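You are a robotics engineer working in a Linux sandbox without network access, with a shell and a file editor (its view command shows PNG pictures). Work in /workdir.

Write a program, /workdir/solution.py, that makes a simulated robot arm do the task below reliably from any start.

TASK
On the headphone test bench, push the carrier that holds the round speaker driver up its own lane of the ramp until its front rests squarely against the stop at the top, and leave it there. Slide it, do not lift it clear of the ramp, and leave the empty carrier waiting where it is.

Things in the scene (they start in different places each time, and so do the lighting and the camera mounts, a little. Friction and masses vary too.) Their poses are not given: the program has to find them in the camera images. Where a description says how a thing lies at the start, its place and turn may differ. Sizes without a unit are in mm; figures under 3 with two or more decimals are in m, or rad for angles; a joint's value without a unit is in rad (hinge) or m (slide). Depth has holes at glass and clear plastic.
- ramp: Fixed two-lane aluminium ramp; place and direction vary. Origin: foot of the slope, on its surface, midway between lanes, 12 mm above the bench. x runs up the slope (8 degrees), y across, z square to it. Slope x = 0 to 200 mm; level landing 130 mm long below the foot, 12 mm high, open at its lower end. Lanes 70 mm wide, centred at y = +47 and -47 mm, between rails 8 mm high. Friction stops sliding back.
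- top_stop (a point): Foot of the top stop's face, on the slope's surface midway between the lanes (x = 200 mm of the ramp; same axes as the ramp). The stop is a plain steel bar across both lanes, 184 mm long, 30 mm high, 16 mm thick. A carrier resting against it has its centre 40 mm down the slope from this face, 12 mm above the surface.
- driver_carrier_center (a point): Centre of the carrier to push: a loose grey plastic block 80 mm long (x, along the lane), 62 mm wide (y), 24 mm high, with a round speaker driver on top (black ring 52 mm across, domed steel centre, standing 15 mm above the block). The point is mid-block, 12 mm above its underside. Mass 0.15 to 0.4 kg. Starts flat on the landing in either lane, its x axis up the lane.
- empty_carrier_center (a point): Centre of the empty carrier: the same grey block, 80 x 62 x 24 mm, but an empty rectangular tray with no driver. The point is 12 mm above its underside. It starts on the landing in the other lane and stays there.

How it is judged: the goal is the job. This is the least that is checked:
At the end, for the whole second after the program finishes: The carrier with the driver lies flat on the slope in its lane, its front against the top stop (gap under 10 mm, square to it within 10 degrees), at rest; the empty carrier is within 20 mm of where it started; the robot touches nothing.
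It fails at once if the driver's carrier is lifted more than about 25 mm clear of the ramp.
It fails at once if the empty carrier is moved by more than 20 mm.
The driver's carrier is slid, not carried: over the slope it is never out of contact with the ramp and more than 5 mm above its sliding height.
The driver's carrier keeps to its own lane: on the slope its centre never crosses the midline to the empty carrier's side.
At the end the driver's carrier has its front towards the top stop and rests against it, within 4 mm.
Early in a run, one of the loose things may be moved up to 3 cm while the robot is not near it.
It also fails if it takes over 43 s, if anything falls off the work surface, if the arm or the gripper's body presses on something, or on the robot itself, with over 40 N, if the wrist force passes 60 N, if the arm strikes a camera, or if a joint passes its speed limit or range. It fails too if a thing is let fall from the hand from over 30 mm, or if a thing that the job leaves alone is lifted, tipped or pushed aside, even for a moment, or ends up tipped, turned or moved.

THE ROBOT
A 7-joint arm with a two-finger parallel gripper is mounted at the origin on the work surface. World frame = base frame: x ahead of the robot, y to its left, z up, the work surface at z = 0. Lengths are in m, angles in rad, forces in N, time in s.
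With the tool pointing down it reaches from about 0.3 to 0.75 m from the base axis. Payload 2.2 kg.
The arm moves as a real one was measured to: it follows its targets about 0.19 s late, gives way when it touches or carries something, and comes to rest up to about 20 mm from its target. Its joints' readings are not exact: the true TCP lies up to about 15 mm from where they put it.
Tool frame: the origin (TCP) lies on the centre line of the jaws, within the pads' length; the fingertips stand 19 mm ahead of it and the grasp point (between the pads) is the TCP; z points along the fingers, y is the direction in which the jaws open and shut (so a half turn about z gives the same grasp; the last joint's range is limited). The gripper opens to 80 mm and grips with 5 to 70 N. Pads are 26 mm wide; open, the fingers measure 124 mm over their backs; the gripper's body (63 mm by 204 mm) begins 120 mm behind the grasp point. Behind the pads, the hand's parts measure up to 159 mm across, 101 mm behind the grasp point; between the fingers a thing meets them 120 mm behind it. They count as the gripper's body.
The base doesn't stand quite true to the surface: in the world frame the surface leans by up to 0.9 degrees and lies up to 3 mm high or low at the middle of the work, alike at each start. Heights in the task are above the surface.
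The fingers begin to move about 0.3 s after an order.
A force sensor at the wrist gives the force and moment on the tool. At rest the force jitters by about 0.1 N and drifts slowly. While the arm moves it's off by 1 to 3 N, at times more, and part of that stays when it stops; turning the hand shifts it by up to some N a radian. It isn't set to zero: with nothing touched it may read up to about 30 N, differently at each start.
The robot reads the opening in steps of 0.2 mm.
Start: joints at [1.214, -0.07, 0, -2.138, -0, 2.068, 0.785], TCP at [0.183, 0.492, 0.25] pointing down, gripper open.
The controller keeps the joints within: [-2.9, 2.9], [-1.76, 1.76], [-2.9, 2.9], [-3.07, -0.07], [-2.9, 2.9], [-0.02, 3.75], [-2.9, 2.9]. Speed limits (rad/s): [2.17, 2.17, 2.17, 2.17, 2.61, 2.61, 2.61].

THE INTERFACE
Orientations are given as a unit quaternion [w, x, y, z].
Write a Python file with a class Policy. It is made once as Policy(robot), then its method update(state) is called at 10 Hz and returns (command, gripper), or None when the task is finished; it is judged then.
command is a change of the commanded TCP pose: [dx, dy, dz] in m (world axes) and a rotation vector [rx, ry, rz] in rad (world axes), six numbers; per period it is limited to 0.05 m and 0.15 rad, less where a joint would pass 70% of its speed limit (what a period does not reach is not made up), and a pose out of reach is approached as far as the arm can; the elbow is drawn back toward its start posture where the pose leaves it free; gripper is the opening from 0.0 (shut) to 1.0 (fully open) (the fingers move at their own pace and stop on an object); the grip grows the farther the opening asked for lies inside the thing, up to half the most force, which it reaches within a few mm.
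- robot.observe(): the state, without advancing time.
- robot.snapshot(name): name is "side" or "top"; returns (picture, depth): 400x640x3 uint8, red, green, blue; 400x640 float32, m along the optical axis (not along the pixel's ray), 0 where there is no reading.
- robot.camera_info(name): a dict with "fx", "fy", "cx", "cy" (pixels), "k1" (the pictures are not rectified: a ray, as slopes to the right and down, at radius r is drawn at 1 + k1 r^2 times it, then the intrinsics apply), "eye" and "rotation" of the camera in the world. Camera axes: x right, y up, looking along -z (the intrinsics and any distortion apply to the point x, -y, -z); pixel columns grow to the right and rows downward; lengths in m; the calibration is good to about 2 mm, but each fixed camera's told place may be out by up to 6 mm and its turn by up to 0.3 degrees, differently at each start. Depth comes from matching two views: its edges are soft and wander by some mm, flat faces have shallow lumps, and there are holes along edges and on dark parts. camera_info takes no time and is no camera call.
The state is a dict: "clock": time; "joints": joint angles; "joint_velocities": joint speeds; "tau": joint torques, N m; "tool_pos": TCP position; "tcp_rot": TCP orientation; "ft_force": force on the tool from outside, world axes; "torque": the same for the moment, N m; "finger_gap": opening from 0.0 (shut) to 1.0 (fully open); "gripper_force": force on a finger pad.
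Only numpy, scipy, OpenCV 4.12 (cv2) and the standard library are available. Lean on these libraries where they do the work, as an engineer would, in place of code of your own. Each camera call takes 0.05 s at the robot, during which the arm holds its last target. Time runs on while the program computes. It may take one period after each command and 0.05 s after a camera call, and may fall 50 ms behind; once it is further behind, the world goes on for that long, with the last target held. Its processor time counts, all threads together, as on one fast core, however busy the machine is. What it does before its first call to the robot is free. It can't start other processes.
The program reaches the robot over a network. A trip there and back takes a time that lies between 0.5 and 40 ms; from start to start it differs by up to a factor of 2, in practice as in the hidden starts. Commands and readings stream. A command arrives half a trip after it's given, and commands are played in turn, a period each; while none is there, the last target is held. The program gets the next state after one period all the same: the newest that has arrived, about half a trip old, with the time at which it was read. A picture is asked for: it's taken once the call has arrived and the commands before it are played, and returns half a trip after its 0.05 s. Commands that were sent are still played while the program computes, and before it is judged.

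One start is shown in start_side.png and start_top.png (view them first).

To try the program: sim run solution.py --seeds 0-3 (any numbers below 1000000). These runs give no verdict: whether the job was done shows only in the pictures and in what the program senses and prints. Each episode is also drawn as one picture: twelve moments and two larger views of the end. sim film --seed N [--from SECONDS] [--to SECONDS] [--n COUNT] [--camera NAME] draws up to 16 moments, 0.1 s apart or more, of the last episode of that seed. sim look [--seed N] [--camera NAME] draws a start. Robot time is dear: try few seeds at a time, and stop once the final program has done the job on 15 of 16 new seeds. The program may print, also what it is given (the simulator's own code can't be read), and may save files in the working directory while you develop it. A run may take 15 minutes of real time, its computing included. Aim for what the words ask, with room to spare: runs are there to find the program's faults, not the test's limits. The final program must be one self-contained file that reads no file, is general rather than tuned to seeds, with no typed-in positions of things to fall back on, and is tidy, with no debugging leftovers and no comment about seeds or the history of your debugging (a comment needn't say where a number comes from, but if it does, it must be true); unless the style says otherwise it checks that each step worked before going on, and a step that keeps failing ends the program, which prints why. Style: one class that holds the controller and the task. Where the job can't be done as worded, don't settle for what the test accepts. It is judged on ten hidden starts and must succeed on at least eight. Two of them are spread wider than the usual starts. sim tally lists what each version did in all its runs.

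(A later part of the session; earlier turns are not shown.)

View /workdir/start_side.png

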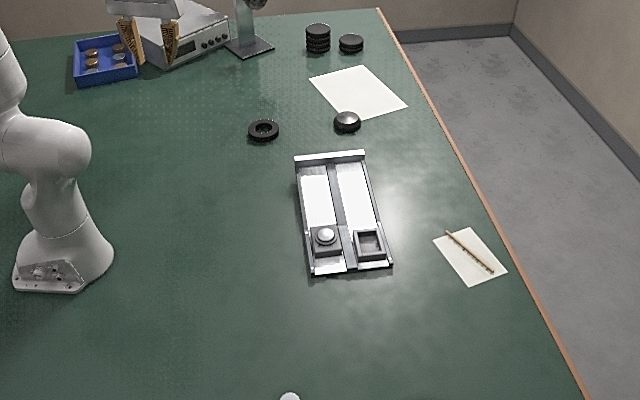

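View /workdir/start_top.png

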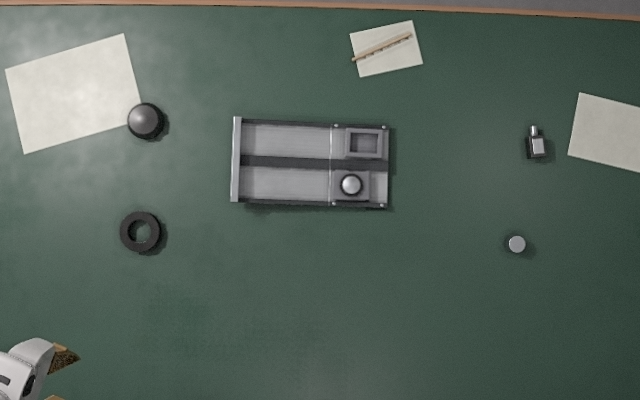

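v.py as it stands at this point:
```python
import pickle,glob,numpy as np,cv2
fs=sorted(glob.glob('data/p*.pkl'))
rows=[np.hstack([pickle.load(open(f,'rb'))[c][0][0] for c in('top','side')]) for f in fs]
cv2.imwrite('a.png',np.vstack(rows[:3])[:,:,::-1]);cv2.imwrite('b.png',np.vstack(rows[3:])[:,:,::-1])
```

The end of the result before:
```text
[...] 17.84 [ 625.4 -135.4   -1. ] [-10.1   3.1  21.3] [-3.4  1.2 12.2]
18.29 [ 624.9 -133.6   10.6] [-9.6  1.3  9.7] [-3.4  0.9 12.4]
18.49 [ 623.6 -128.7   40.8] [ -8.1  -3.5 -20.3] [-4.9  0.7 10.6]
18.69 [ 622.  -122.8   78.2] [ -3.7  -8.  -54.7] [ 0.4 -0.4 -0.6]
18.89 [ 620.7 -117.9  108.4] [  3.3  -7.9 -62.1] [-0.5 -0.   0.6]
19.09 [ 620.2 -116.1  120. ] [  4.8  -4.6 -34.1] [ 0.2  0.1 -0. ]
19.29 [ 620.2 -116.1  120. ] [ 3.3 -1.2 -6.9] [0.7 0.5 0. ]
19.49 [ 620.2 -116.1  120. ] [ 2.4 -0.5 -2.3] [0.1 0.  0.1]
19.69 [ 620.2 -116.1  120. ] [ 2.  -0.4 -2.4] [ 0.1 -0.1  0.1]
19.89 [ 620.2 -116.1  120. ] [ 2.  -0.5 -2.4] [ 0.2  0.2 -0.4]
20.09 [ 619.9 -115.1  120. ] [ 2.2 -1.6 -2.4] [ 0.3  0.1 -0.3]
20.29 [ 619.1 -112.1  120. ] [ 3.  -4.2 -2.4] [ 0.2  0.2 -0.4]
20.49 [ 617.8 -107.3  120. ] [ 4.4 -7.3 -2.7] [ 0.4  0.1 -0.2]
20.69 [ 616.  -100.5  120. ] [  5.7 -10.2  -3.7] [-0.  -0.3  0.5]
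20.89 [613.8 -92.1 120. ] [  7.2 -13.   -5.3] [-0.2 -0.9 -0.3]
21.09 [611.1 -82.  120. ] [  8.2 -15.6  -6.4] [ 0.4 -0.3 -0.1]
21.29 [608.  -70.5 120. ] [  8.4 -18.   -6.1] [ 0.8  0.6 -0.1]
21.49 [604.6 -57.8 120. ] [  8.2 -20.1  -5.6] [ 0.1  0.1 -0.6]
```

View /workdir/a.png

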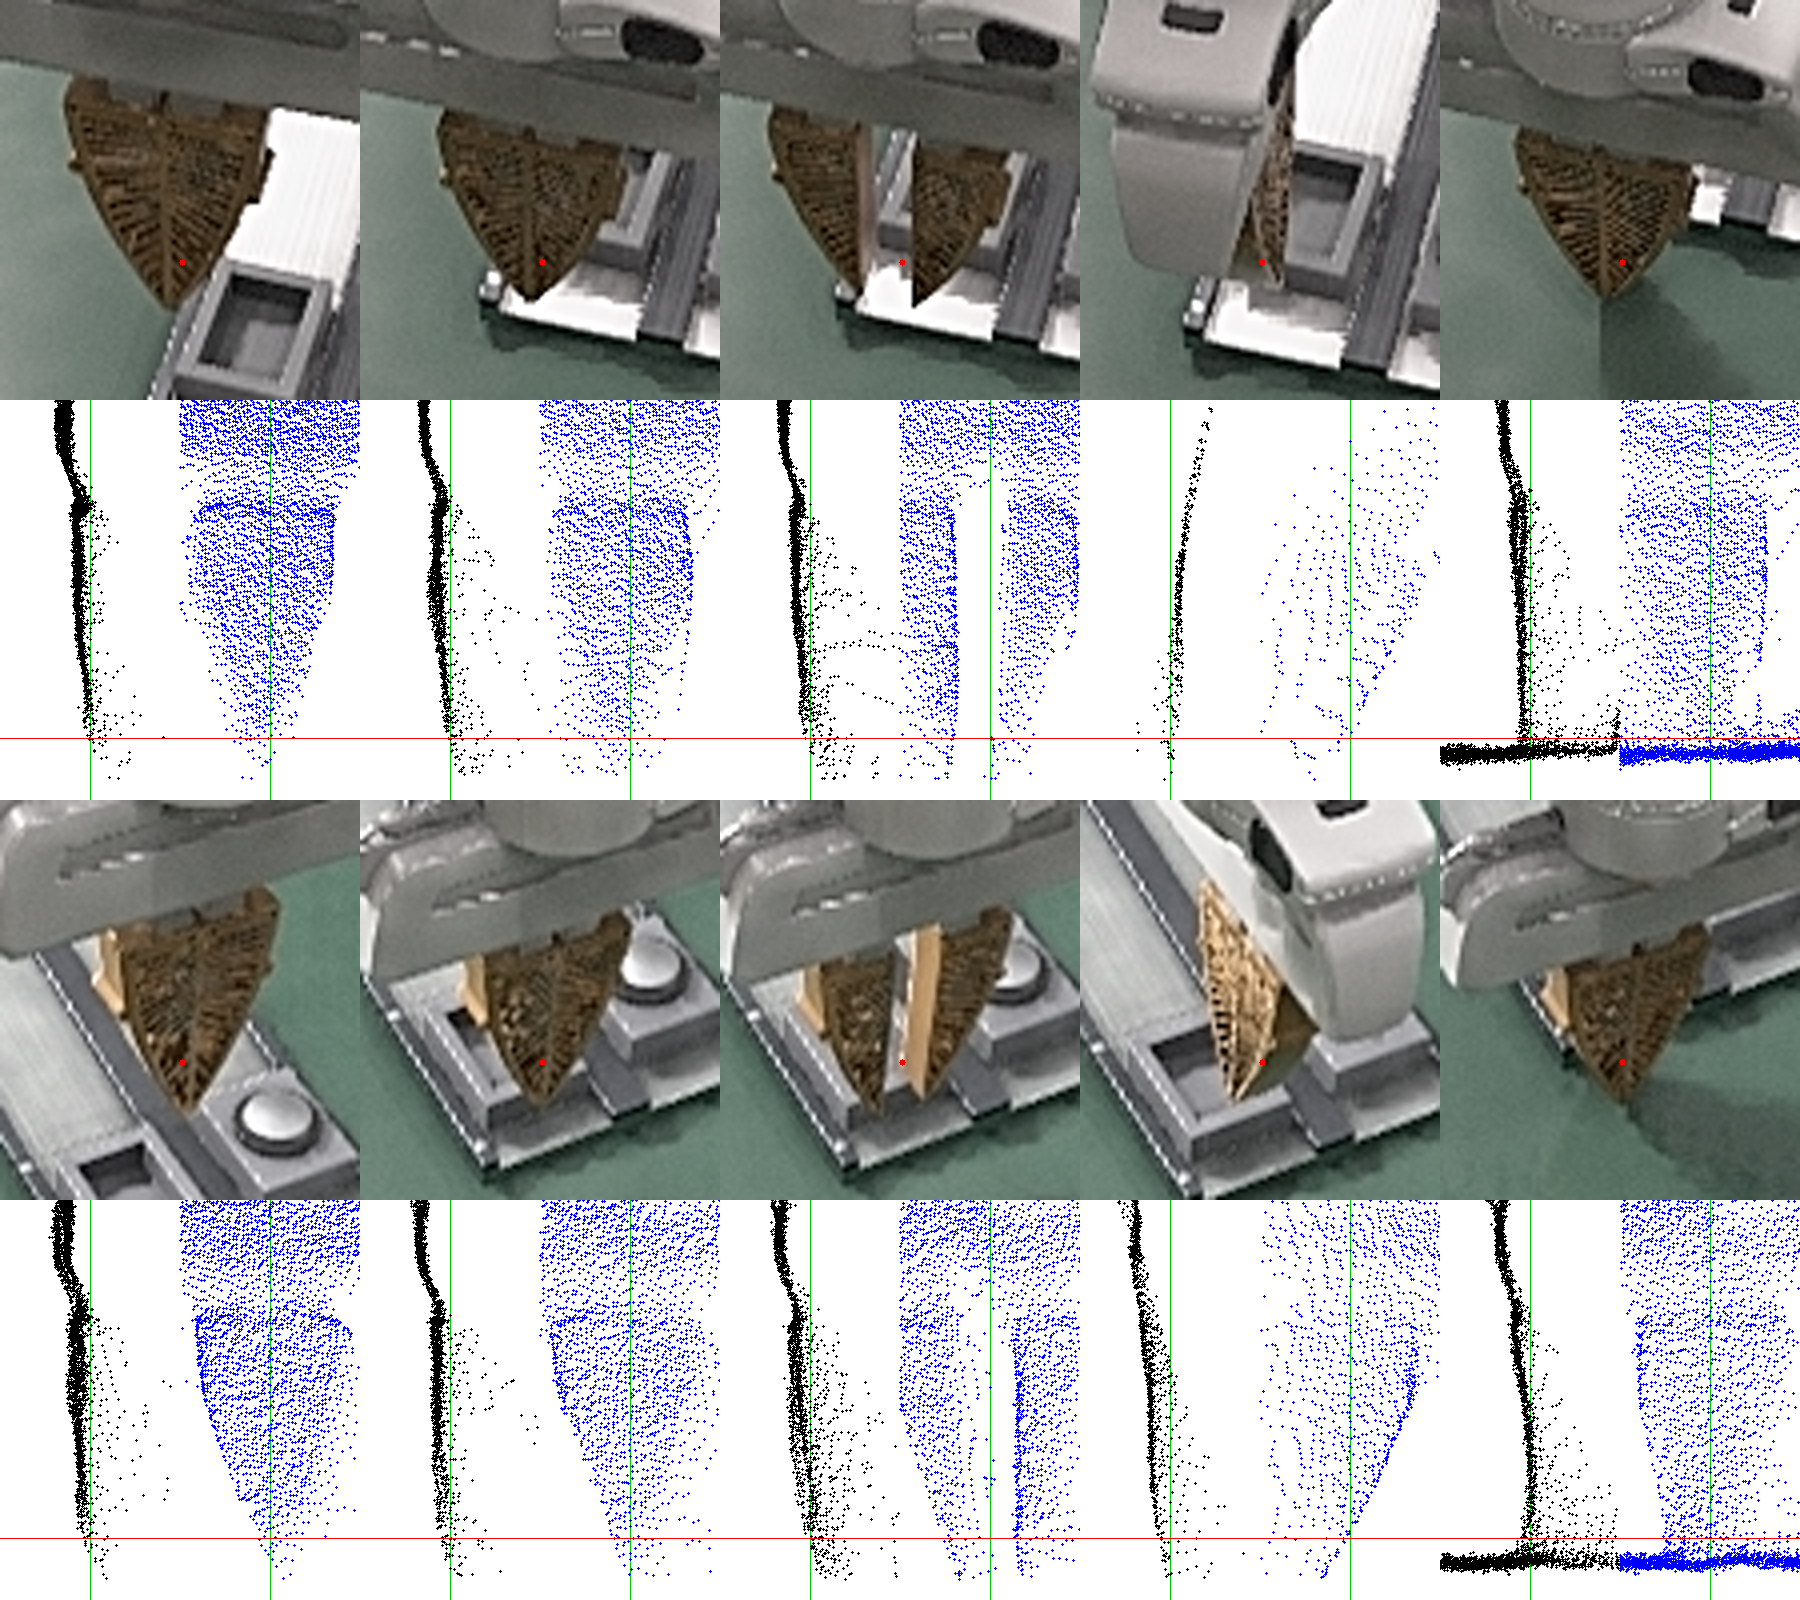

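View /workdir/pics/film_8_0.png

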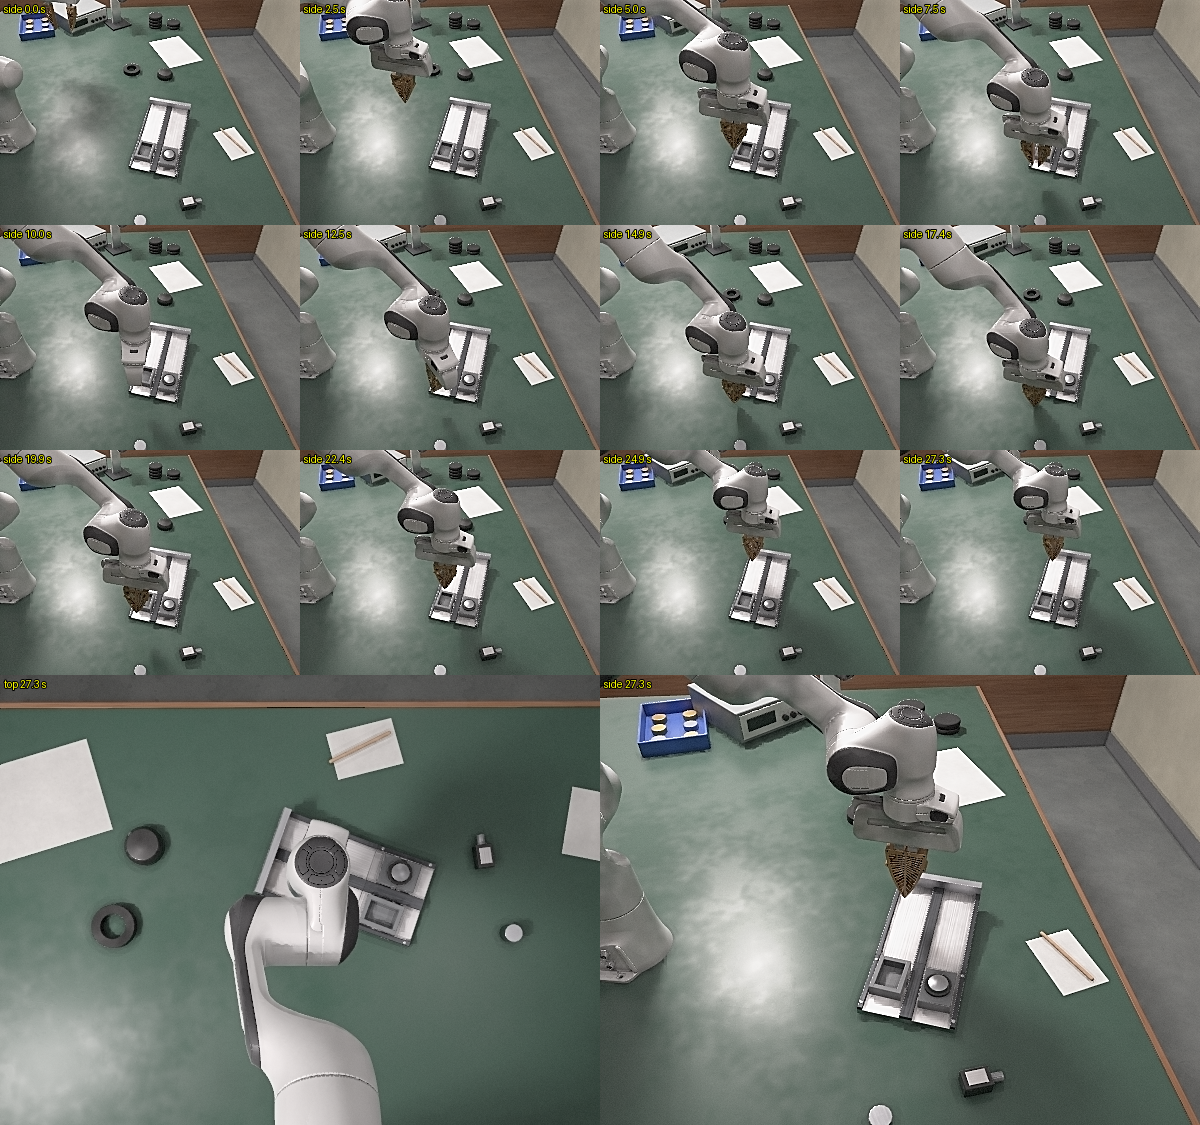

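```bash
cd /workdir; cat > solution.py <<'E'
"""Push the carrier with the speaker driver up its lane until it rests against the top stop.

The ramp is fitted to the depth pictures. The side camera also measures the fingers, so that
its own error and that of the joint readings cancel, and a light touch on the lane gives the
height. The carrier is pushed with two fingertips until the wrist feels the stop.

Ramp frame: origin on the bench under the foot of the slope, u level and along the lanes,
v across them, w up. Lengths are in m, angles in rad, forces in N, times in s.
"""
import cv2
import numpy as np
from scipy.optimize import least_squares
from scipy.spatial.transform import Rotation

# Ramp, carrier and hand
SLOPE = np.radians(8.0)
SLOPE_LENGTH = 0.200
LANDING_LENGTH = 0.130
LANDING_HEIGHT = 0.012
RAMP_HALF_WIDTH = 0.092
LANE_CENTRE = 0.047
LANE_HALF_WIDTH = 0.035
RAIL_HEIGHT = 0.008
STOP_HEIGHT = 0.030
STOP_THICKNESS = 0.016
CARRIER_HALF = np.array([0.040, 0.031, 0.012])
DRIVER_RADIUS = 0.026
DRIVER_HEIGHT = 0.015
TIP_AHEAD = 0.019
FINGER_HALF_WIDTH = 0.013

# Motion
PERIOD = 0.1
TIME_LIMIT = 43.0
TRIM_GAIN = 0.2          # share of the position error that is corrected per period
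SIGHT_HEIGHT = 0.130     # fingertips above the bench while the camera measures them
TRAVEL_HEIGHT = 0.070    # fingertips above the lane when passing over the carrier
PUSH_HEIGHT = 0.011      # fingertips above the lane while pushing
PUSH_OPENING = 0.3       # two contacts 24 mm apart keep the carrier straight
STANDOFF = 0.020         # room between fingers and carrier when coming down behind it
PUSH_SPEED = 0.055
CREEP_SPEED = 0.020
TOUCH_FORCE = 5.0
STOP_FORCE = 10.0
GAP_TOLERANCE = 0.005    # about what the depth pictures can tell from no gap
ATTEMPTS = 3


class Policy:
    """The task is a generator that yields one command per period; a failed step raises."""

    def __init__(self, robot):
        self.robot = robot
        self.state = None
        self.opening = 0.0
        self.target_pos = None          # commanded TCP pose
        self.target_rot = None
        self.rays = {}                  # camera -> world ray of each pixel, per m of depth
        self.ramp = {}                  # camera -> (origin, rotation) of the ramp as it sees it
        self.hand_error = np.zeros(3)   # true fingertips minus joint readings, ramp frame
        self.lane = None                # v of the driver's lane
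        self.task = self._run()

    def update(self, state):
        self.state = state
        try:
            command = next(self.task, None)
        except RuntimeError as failure:
            print(f"Stopped: {failure}")
            return None
        return None if command is None else (command, self.opening)

    # ------------------------------------------------------------------ task

    def _run(self):
        self.target_pos = np.array(self.state["tool_pos"])
        self.target_rot = self._tool_rotation()
        carrier = yield from self._retry(self._survey)

        sighting = np.array([carrier + 0.12, self.lane, SIGHT_HEIGHT])
        yield from self._move(sighting, self._sighting_rotation(sighting), speed=0.25)
        yield from self._settle(sighting, 0.008)
        yield from self._retry(self._sight_fingers)
        self.opening = PUSH_OPENING
        yield from self._touch_lane(sighting[0])

        # A loose thing may have been moved since the survey.
        carrier = yield from self._retry(self._look_before_push)
        for attempt in range(ATTEMPTS):
            if attempt and not self._time_for_push(carrier):
                break
            problem = yield from self._push(carrier)
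            yield from self._withdraw()
            carrier = yield from self._retry(lambda: self._find_carrier(self._view("top")))
            gap = SLOPE_LENGTH - CARRIER_HALF[0] - carrier / np.cos(SLOPE)
            if problem is None and gap < GAP_TOLERANCE:
                print(f"Done: the carrier is against the stop (gap seen: {gap * 1e3:.1f} mm).")
                return
            problem = problem or f"the carrier is seen {gap * 1e3:.0f} mm short of the stop"
            print(f"Push {attempt + 1}: {problem}")
        raise RuntimeError(f"no tries or time left, and {problem}")

    def _retry(self, look):
        """Take a measurement, with new pictures if it fails."""
        for attempt in range(ATTEMPTS):
            try:
                return look()
            except RuntimeError:
                if attempt == ATTEMPTS - 1:
                    raise
            yield from self._hold(0.3)

    def _time_for_push(self, carrier):
        needed = 11.0 + (SLOPE_LENGTH - CARRIER_HALF[0] - carrier) / PUSH_SPEED
        return self.state["clock"] + needed < TIME_LIMIT

    def _touch_lane(self, u):
        """Touch the free lane ahead of the carrier to learn the height of the fingertips."""
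        above = self._lane_point(u, 0.030)
        yield from self._move(above, self._push_rotation())
        yield from self._settle(above, 0.005)
        touched = yield from self._lower(u, -0.025, CREEP_SPEED * 1.5)
        yield from self._hold(0.1)
        tip = self._tip()
        error = self._surface(tip[0]) - tip[2]
        if touched:
            self.hand_error[2] += error
        yield from self._move(self._lane_point(u, TRAVEL_HEIGHT))
        if not touched or abs(error) > 0.025:
            raise RuntimeError("the lane was not felt where the camera shows it")

    def _push(self, carrier):
        """Come down behind the carrier and push it home. Returns what went wrong, or None."""
        start = self._start_of_push(carrier)
        above = self._lane_point(start, TRAVEL_HEIGHT)
        yield from self._move(above)
        yield from self._settle(above, 0.004)
        if (yield from self._lower(start, PUSH_HEIGHT + 0.008, 0.05)):
            return "the fingers met something on the way down"
        yield from self._settle(self._lane_point(start, PUSH_HEIGHT), 0.003)

        home = (SLOPE_LENGTH - 2 * CARRIER_HALF[0] - FINGER_HALF_WIDTH) * np.cos(SLOPE)
        rest_force = self._force()
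        speed = 0.0
        deadline = self.state["clock"] + 5.0 + (home - start) / PUSH_SPEED
        while rest_force[0] - self._force()[0] < STOP_FORCE:
            tip = self._tip()
            if tip[0] > home + 0.025 or self.state["clock"] > deadline:
                return "the stop was not felt"
            if np.linalg.norm(self._force() - rest_force) > 2 * STOP_FORCE:
                return "the fingers were forced sideways"
            wanted = PUSH_SPEED if tip[0] < home - 0.025 else CREEP_SPEED
            speed += np.clip(wanted - speed, -0.015, 0.015)
            # The arm lags, so the step follows the lane a little ahead of the fingertips.
            ahead = tip[0] + 0.012
            step = self._lane_point(ahead + speed * PERIOD, 0) - self._lane_point(ahead, 0)
            yield self._step(step + TRIM_GAIN * (self._lane_point(tip[0], PUSH_HEIGHT) - tip))
        short = home - self._tip()[0]
        return f"the carrier stuck {short * 1e3:.0f} mm before the stop" if short > 0.020 else None

    def _withdraw(self):
        """Ease off down the lane, then rise and leave the top camera a view of the carrier."""
        tip = self._tip()
        if tip[0] > 0:
            back = self._lane_point(tip[0] - 0.020, tip[2] - self._surface(tip[0]))
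        else:
            back = tip - [0.010, 0.0, 0.0]
        yield from self._move(back, speed=0.06)
        yield from self._move(self._lane_point(back[0] - 0.010, TRAVEL_HEIGHT))
        yield from self._move(np.array([back[0] - 0.14, self.lane, SIGHT_HEIGHT]), speed=0.2)
        yield from self._hold(0.2)

    @staticmethod
    def _start_of_push(carrier):
        return carrier - CARRIER_HALF[0] - FINGER_HALF_WIDTH - STANDOFF

    # ------------------------------------------------------------ controller

    def _tool_rotation(self):
        return Rotation.from_quat(self.state["tcp_rot"], scalar_first=True)

    def _tip(self):
        """Midpoint of the fingertips in the ramp frame."""
        tip = self.state["tool_pos"] + self._tool_rotation().apply([0, 0, TIP_AHEAD])
        return self._to_ramp(tip, self.ramp["side"]) + self.hand_error

    def _force(self):
        return self.ramp["side"][1].inv().apply(self.state["ft_force"])

    def _facing(self, heading):
        """Tool down, its flat sides square to the heading, the last joint near mid-range."""
        origin = self.ramp["side"][0]
        mid_range = np.arctan2(origin[1], origin[0]) + np.pi / 4
        heading -= np.pi * np.round((heading - mid_range) / np.pi)
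        return Rotation.from_euler("xz", [np.pi, heading])

    def _sighting_rotation(self, place):
        origin, rotation = self.ramp["side"]
        view = origin + rotation.apply(place) - self.robot.camera_info("side")["eye"]
        return self._facing(np.arctan2(view[1], view[0]))

    def _push_rotation(self):
        """Fingers square to the slope, side by side across the lane."""
        along, across, _ = self.ramp["side"][1].as_matrix().T
        return Rotation.from_rotvec(-SLOPE * across) * self._facing(np.arctan2(along[1], along[0]))

    def _step(self, shift, turn=(0.0, 0.0, 0.0)):
        """Command for a shift along the ramp's axes and a turn about the world's."""
        shift = self.ramp["side"][1].apply(shift)
        self.target_pos = self.target_pos + shift
        self.target_rot = Rotation.from_rotvec(turn) * self.target_rot
        return np.r_[shift, turn]

    @staticmethod
    def _hold(seconds):
        for _ in range(round(seconds / PERIOD)):
            yield np.zeros(6)

    def _move(self, tip, rotation=None, speed=0.15):
        """Take the commanded fingertips smoothly to a point of the ramp frame."""
        rotation = self.target_rot if rotation is None else rotation
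        commanded = self.target_pos + rotation.apply([0, 0, TIP_AHEAD])
        shift = tip - self.hand_error - self._to_ramp(commanded, self.ramp["side"])
        turn = (rotation * self.target_rot.inv()).as_rotvec()
        seconds = max(np.linalg.norm(shift) / speed, np.linalg.norm(turn) / 0.6) + 0.3
        phase = np.linspace(0, np.pi, int(np.ceil(seconds / PERIOD)) + 1)
        for share in np.diff(-np.cos(phase) / 2):
            yield self._step(share * shift, share * turn)

    def _settle(self, tip, tolerance):
        """Trim the command until the arm, which sticks short of its target, is at the point."""
        yield from self._hold(0.3)
        for _ in range(15):
            error = tip - self._tip()
            if np.linalg.norm(error) < tolerance:
                return
            yield self._step(TRIM_GAIN * error)
        miss = np.linalg.norm(tip - self._tip())
        if miss > tolerance + 0.008:
            raise RuntimeError(f"the hand stays {miss * 1e3:.0f} mm from where it is sent")

    def _lower(self, u, height, speed):
        """Go straight down to a height above the lane. Returns whether something was touched."""
        goal = self._lane_point(u, height)
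        rest_force = self._force()
        for _ in range(int((self._tip()[2] - goal[2] + 0.03) / (speed * PERIOD))):
            if self._force()[2] - rest_force[2] > TOUCH_FORCE:
                return True
            error = goal - self._tip()
            if error[2] > -0.1 * speed:
                break
            yield self._step([TRIM_GAIN * error[0], TRIM_GAIN * error[1], -speed * PERIOD])
        return False

    # -------------------------------------------------------------- geometry

    @staticmethod
    def _to_ramp(points, pose):
        origin, rotation = pose
        return (points - origin) @ rotation.as_matrix()

    @staticmethod
    def _surface(u):
        return LANDING_HEIGHT + np.maximum(u, 0.0) * np.tan(SLOPE)

    def _lane_point(self, u, height):
        return np.array([u, self.lane, self._surface(u) + height])

    @staticmethod
    def _box_distance(points, low, high):
        excess = np.maximum(np.subtract(low, points), np.subtract(points, high))
        return np.linalg.norm(np.maximum(excess, 0), axis=1) + np.minimum(excess.max(axis=1), 0)

    def _ramp_distance(self, points):
        """Signed distance of ramp-frame points from the bench and the bare ramp."""
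        level = np.c_[points[:, 0], abs(points[:, 1]), points[:, 2] - LANDING_HEIGHT]
        sloped = level @ Rotation.from_euler("y", -SLOPE).as_matrix()
        strips = [(-1.0, RAMP_HALF_WIDTH, 0.0),
                  (-1.0, LANE_CENTRE - LANE_HALF_WIDTH, RAIL_HEIGHT),
                  (LANE_CENTRE + LANE_HALF_WIDTH, RAMP_HALF_WIDTH, RAIL_HEIGHT)]
        parts = [points[:, 2], self._box_distance(
            sloped, [SLOPE_LENGTH, -1, -1],
            [SLOPE_LENGTH + STOP_THICKNESS, RAMP_HALF_WIDTH, STOP_HEIGHT])]
        for inner, outer, top in strips:
            parts.append(self._box_distance(level, [-LANDING_LENGTH, inner, -1], [0.1, outer, top]))
            parts.append(self._box_distance(sloped, [0, inner, -1], [SLOPE_LENGTH, outer, top]))
        return np.min(parts, axis=0)

    def _carrier_distance(self, points, u):
        """Signed distance from the driver's carrier, the middle of its underside at u."""
        rear, front = self._surface(u + CARRIER_HALF[0] * np.array([-1, 1]))
        pitch = Rotation.from_euler("y", -np.arctan2(front - rear, 2 * CARRIER_HALF[0]))
        local = (points - [u, self.lane, (rear + front) / 2]) @ pitch.as_matrix()
        local[:, 2] -= CARRIER_HALF[2]
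        radius = (DRIVER_RADIUS ** 2 + DRIVER_HEIGHT ** 2) / (2 * DRIVER_HEIGHT)
        centre = [0, 0, CARRIER_HALF[2] + DRIVER_HEIGHT - radius]
        dome = np.maximum(np.linalg.norm(local - centre, axis=1) - radius, -local[:, 2])
        return np.minimum(self._box_distance(local, -CARRIER_HALF, CARRIER_HALF), dome)

    # ------------------------------------------------------------ perception

    def _cloud(self, camera, frames=3):
        """World points from the mean of a few depth pictures."""
        info = self.robot.camera_info(camera)
        depths = np.array([self.robot.snapshot(camera)[1] for _ in range(frames)])
        if camera not in self.rays:
            rows, columns = np.indices(depths[0].shape, dtype=float)
            matrix = np.array([[info["fx"], 0, info["cx"]], [0, info["fy"], info["cy"]], [0, 0, 1]])
            slopes = cv2.undistortPoints(np.dstack([columns, rows]).reshape(-1, 1, 2), matrix,
                                         np.array([info["k1"], 0, 0, 0])).reshape(-1, 2)
            rays = np.c_[slopes[:, 0], -slopes[:, 1], -np.ones(len(slopes))]
            self.rays[camera] = Rotation.from_quat(info["rotation"], scalar_first=True).apply(rays)
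        readings = (depths > 0).sum(axis=0).ravel()
        seen = readings > 0
        depth = depths.sum(axis=0).ravel()[seen] / readings[seen]
        return info["eye"] + self.rays[camera][seen] * depth[:, None]

    def _view(self, camera):
        """A camera's points in the ramp frame."""
        return self._to_ramp(self._cloud(camera), self.ramp[camera])

    def _survey(self):
        """Find the ramp in both cameras and the driver's lane. Returns the carrier's u."""
        top, side = self._cloud("top"), self._cloud("side")
        place = self._search_ramp(top)
        self.ramp["top"], place = self._fit_ramp(top, place)
        self.ramp["side"], _ = self._fit_ramp(side, place)
        points = self._to_ramp(top, self.ramp["top"])
        self.lane = self._driver_lane(points)
        return self._find_carrier(points)

    @staticmethod
    def _fit_bench(cloud):
        """Plane z = a x + b y + c through the low points, as (a, b, c)."""
        low = cloud[::7][abs(cloud[::7, 2]) < 0.025]
        if len(low) < 200:
            raise RuntimeError("the bench is not seen")
        design = np.c_[low[:, :2], np.ones(len(low))]
        return least_squares(lambda plane: design @ plane - low[:, 2], np.zeros(3),
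                             loss="cauchy", f_scale=0.003).x

    def _search_ramp(self, cloud):
        """Match the ramp's relief to a height map of the arm's reach. Returns (x, y, heading)."""
        cell, size = 0.005, 240
        corner = np.array([0.5, 0.0]) - cell * size / 2
        index = np.floor((cloud[:, :2] - corner) / cell).astype(int)
        inside = ((index >= 0) & (index < size)).all(axis=1)
        cloud, bins = cloud[inside], index[inside] @ [1, size]
        plane = self._fit_bench(cloud)
        heights = np.clip(cloud[:, 2] - cloud[:, :2] @ plane[:2] - plane[2], 0, 0.09)
        counts = np.maximum(np.bincount(bins, minlength=size ** 2), 1)
        relief = np.float32(np.bincount(bins, heights, size ** 2) / counts).reshape(size, size)

        u, v = np.meshgrid(np.arange(-0.145, 0.230, cell), np.arange(-0.105, 0.106, cell))
        off_lane = abs(abs(v) - LANE_CENTRE)
        raised = np.select(
            [u > SLOPE_LENGTH - cell, off_lane > LANE_HALF_WIDTH,
             abs(u + LANDING_LENGTH / 2) < CARRIER_HALF[0]],
            [STOP_HEIGHT, RAIL_HEIGHT, 2 * CARRIER_HALF[2]])
        outline = ((u > -LANDING_LENGTH) & (u < SLOPE_LENGTH + STOP_THICKNESS - cell)
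                   & (abs(v) < RAMP_HALF_WIDTH))
        template = np.float32((self._surface(u) + raised) * outline)

        matches = []
        for degrees in range(0, 360, 5):
            warp = cv2.getRotationMatrix2D((size / 2, size / 2), degrees, 1)
            turned = cv2.warpAffine(relief, warp, (size, size))
            cost, _, at, _ = cv2.minMaxLoc(cv2.matchTemplate(turned, template, cv2.TM_SQDIFF))
            foot = cv2.invertAffineTransform(warp) @ [at[0] - u[0, 0] / cell,
                                                      at[1] - v[0, 0] / cell, 1]
            matches.append((cost, *(corner + (foot + 0.5) * cell), np.radians(degrees)))
        cost, *place = min(matches)
        if np.sqrt(cost / template.size) > 0.015:
            raise RuntimeError("the ramp is not seen")
        return np.array(place)

    def _fit_ramp(self, cloud, place):
        """Refine the ramp's (x, y, heading) on the bench. Returns its pose and that place."""
        cloud = cloud[np.linalg.norm(cloud[:, :2] - place[:2], axis=1) < 0.35]
        plane = self._fit_bench(cloud)
        lean = Rotation.from_rotvec([plane[1], -plane[0], 0])

        def pose(place):
            x, y, heading = place
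            return np.array([x, y, plane @ [x, y, 1]]), lean * Rotation.from_euler("z", heading)

        u, v, w = self._to_ramp(cloud, pose(place)).T
        near = (u > -0.16) & (u < 0.235) & (abs(v) < 0.12) & (w < 0.09)
        on_carriers = (u < 0.03) & (abs(v) < 0.085) & (w > LANDING_HEIGHT + RAIL_HEIGHT + 0.003)
        points = cloud[near & ~on_carriers][::3]
        if len(points) < 1000:
            raise RuntimeError("too little of the ramp is seen")
        for scale in (0.006, 0.003):
            fit = least_squares(lambda p: self._ramp_distance(self._to_ramp(points, pose(p))),
                                place, loss="cauchy", f_scale=scale, x_scale=[1, 1, 8],
                                ftol=1e-4, max_nfev=20)
            place = fit.x
        if np.median(abs(fit.fun)) > 0.003:
            raise RuntimeError("what is seen does not fit the ramp's shape")
        return pose(place), place

    @staticmethod
    def _driver_lane(points):
        """The driver stands higher than the rim of the empty tray."""
        u, v, w = points.T
        landing = (u > -LANDING_LENGTH) & (u < 0) & (w < 0.07)
        lanes = [w[landing & (abs(v - centre) < 0.015)] for centre in (LANE_CENTRE, -LANE_CENTRE)]
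        if min(map(len, lanes)) < 100:
            raise RuntimeError("the landing is hidden")
        left, right = (np.percentile(heights, 92) for heights in lanes)
        if abs(left - right) < 0.006:
            raise RuntimeError("the two carriers cannot be told apart")
        return LANE_CENTRE if left > right else -LANE_CENTRE

    def _find_carrier(self, points):
        """Slide the carrier's shape along its lane through ramp-frame points. Returns its u."""
        u, v, w = points.T
        points = points[(abs(v - self.lane) < 0.024) & (u > -0.18) & (u < 0.21)
                        & (w < self._surface(u) + 0.05)]
        bare = self._ramp_distance(points)

        def cost(place):
            distance = np.minimum(bare, self._carrier_distance(points, place))
            return np.log1p((distance / 0.004) ** 2).sum()

        place = min(np.arange(-0.125, 0.171, 0.005), key=cost)
        place = min(place + np.arange(-0.005, 0.005, 0.0005), key=cost)
        on_carrier = (abs(self._carrier_distance(points, place)) < 0.004) & (bare > 0.012)
        if on_carrier.sum() < 150:
            raise RuntimeError("the driver's carrier is not seen in its lane")
        return place

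    def _look_before_push(self):
        """Find the carrier again and check that the fingers have room behind it."""
        points = self._view("side")
        carrier = self._find_carrier(points)
        offset = points - self._lane_point(self._start_of_push(carrier), PUSH_HEIGHT)
        in_the_way = ((abs(offset[:, 0]) < FINGER_HALF_WIDTH + 0.005) & (abs(offset[:, 1]) < 0.03)
                      & (offset[:, 2] > 0) & (offset[:, 2] < 0.05))
        if in_the_way.sum() > 40:
            raise RuntimeError("there is no room for the fingers behind the carrier")
        return carrier

    def _sight_fingers(self):
        """Measure how far the shut fingers stand, along the bench, from their reading."""
        cloud = self._cloud("side")
        self.state = self.robot.observe()
        tool = self._tool_rotation()
        x, y, z = tool.inv().apply(cloud - self.state["tool_pos"]).T
        fingers = (abs(x) < 0.05) & (abs(y) < 0.07) & (z > -0.08) & (z < -0.02)
        if fingers.sum() < 200:
            raise RuntimeError("the side camera does not see the fingers")
        face = np.median(x[fingers])
        across = y[fingers & (abs(x - face) < 0.005)]
        eye = tool.inv().apply(self.robot.camera_info("side")["eye"] - self.state["tool_pos"])
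        error = tool.apply([face - np.sign(eye[0]) * FINGER_HALF_WIDTH, across.mean(), 0])
        if np.linalg.norm(error) > 0.035:
            raise RuntimeError("the fingers are not seen near their reading")
        self.hand_error[:2] = self.ramp["side"][1].inv().apply(error)[:2]
E
cat > off.py <<'E'
import pickle,glob,time,numpy as np,cv2
from solution import *
class Fake:
    def __init__(s,D): s.D=D;s.k=0
    def camera_info(s,c): return s.D[c+'_i']
    def snapshot(s,c): s.k+=1;return s.D[c][s.k%len(s.D[c])]
def proj(p,i):
    q=(p-i['eye'])@Rotation.from_quat(i['rotation'],scalar_first=True).as_matrix()
    x,y=q[:,0]/-q[:,2],q[:,1]/q[:,2];k=1+i['k1']*(x*x+y*y)
    return np.c_[i['fx']*x*k+i['cx'],i['fy']*y*k+i['cy']]
ims=[]
for f in sorted(glob.glob('data/p*.pkl')):
    D=pickle.load(open(f,'rb'));p=Policy(Fake(D));t=time.process_time();c=p._survey();t=time.process_time()-t
    c2=p._look_before_push();T,S=p.ramp['top'],p.ramp['side']
    print(round(t,2),p.lane,round(c,4),round(c2,4),((T[0]-S[0])*1e3).round(1),np.degrees([T[1].as_rotvec()[2],S[1].as_rotvec()[2]]).round(2))
    for cam,cc in(('top',c),('side',c2)):
        o,r=p.ramp[cam];i=D[cam+'_i'];ctr=proj((o+r.apply([.04,0,0]))[None],i)[0].astype(int)-100
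        im=cv2.resize(cv2.getRectSubPix(D[cam][0][0][:,:,::-1].copy(),(201,201),tuple(map(float,ctr+100))),None,fx=2.4,fy=2.4,interpolation=cv2.INTER_CUBIC)
        L=[[[u,v,p._surface(u)+.008] for u in(-.13,0,.197)] for v in(-.092,-.012,.012,.092)]
        L.append([[cc+a*.04,p.lane+b*.031,.036] for a,b in((1,1),(1,-1),(-1,-1),(-1,1),(1,1))])
        L.append([[.194,v,.0696] for v in(-.092,.092)])
        for l in L: cv2.polylines(im,[np.int32(((proj(o+r.apply(l),i)-ctr+.5)*2.4-.5)*16)],False,(0,0,255),1,cv2.LINE_AA,4)
        ims.append(im)
cv2.imwrite('a.png',np.vstack([np.hstack(ims[k:k+4]) for k in(0,4,8)]))
E
python off.py
```

View /workdir/a.png

```text
2.91 -0.047 -0.061 -0.0605 [ 6.4 -2.7  6.1] [70.58 70.23]
2.49 -0.047 -0.058 -0.0615 [-7.3  7.2  4.1] [108.21 107.94]
2.43 -0.047 -0.071 -0.068 [ 3.  -1.  -4.4] [73.41 73.71]
2.43 -0.047 -0.0525 -0.0565 [-2.1 -7.4  7.7] [93.38 93.48]
2.77 0.047 -0.0725 -0.074 [-1.1 -2.3 -2.4] [81.17 81.66]
2.82 -0.047 -0.053 -0.05 [-0.4  2.  -4.2] [72.92 73.21]
```

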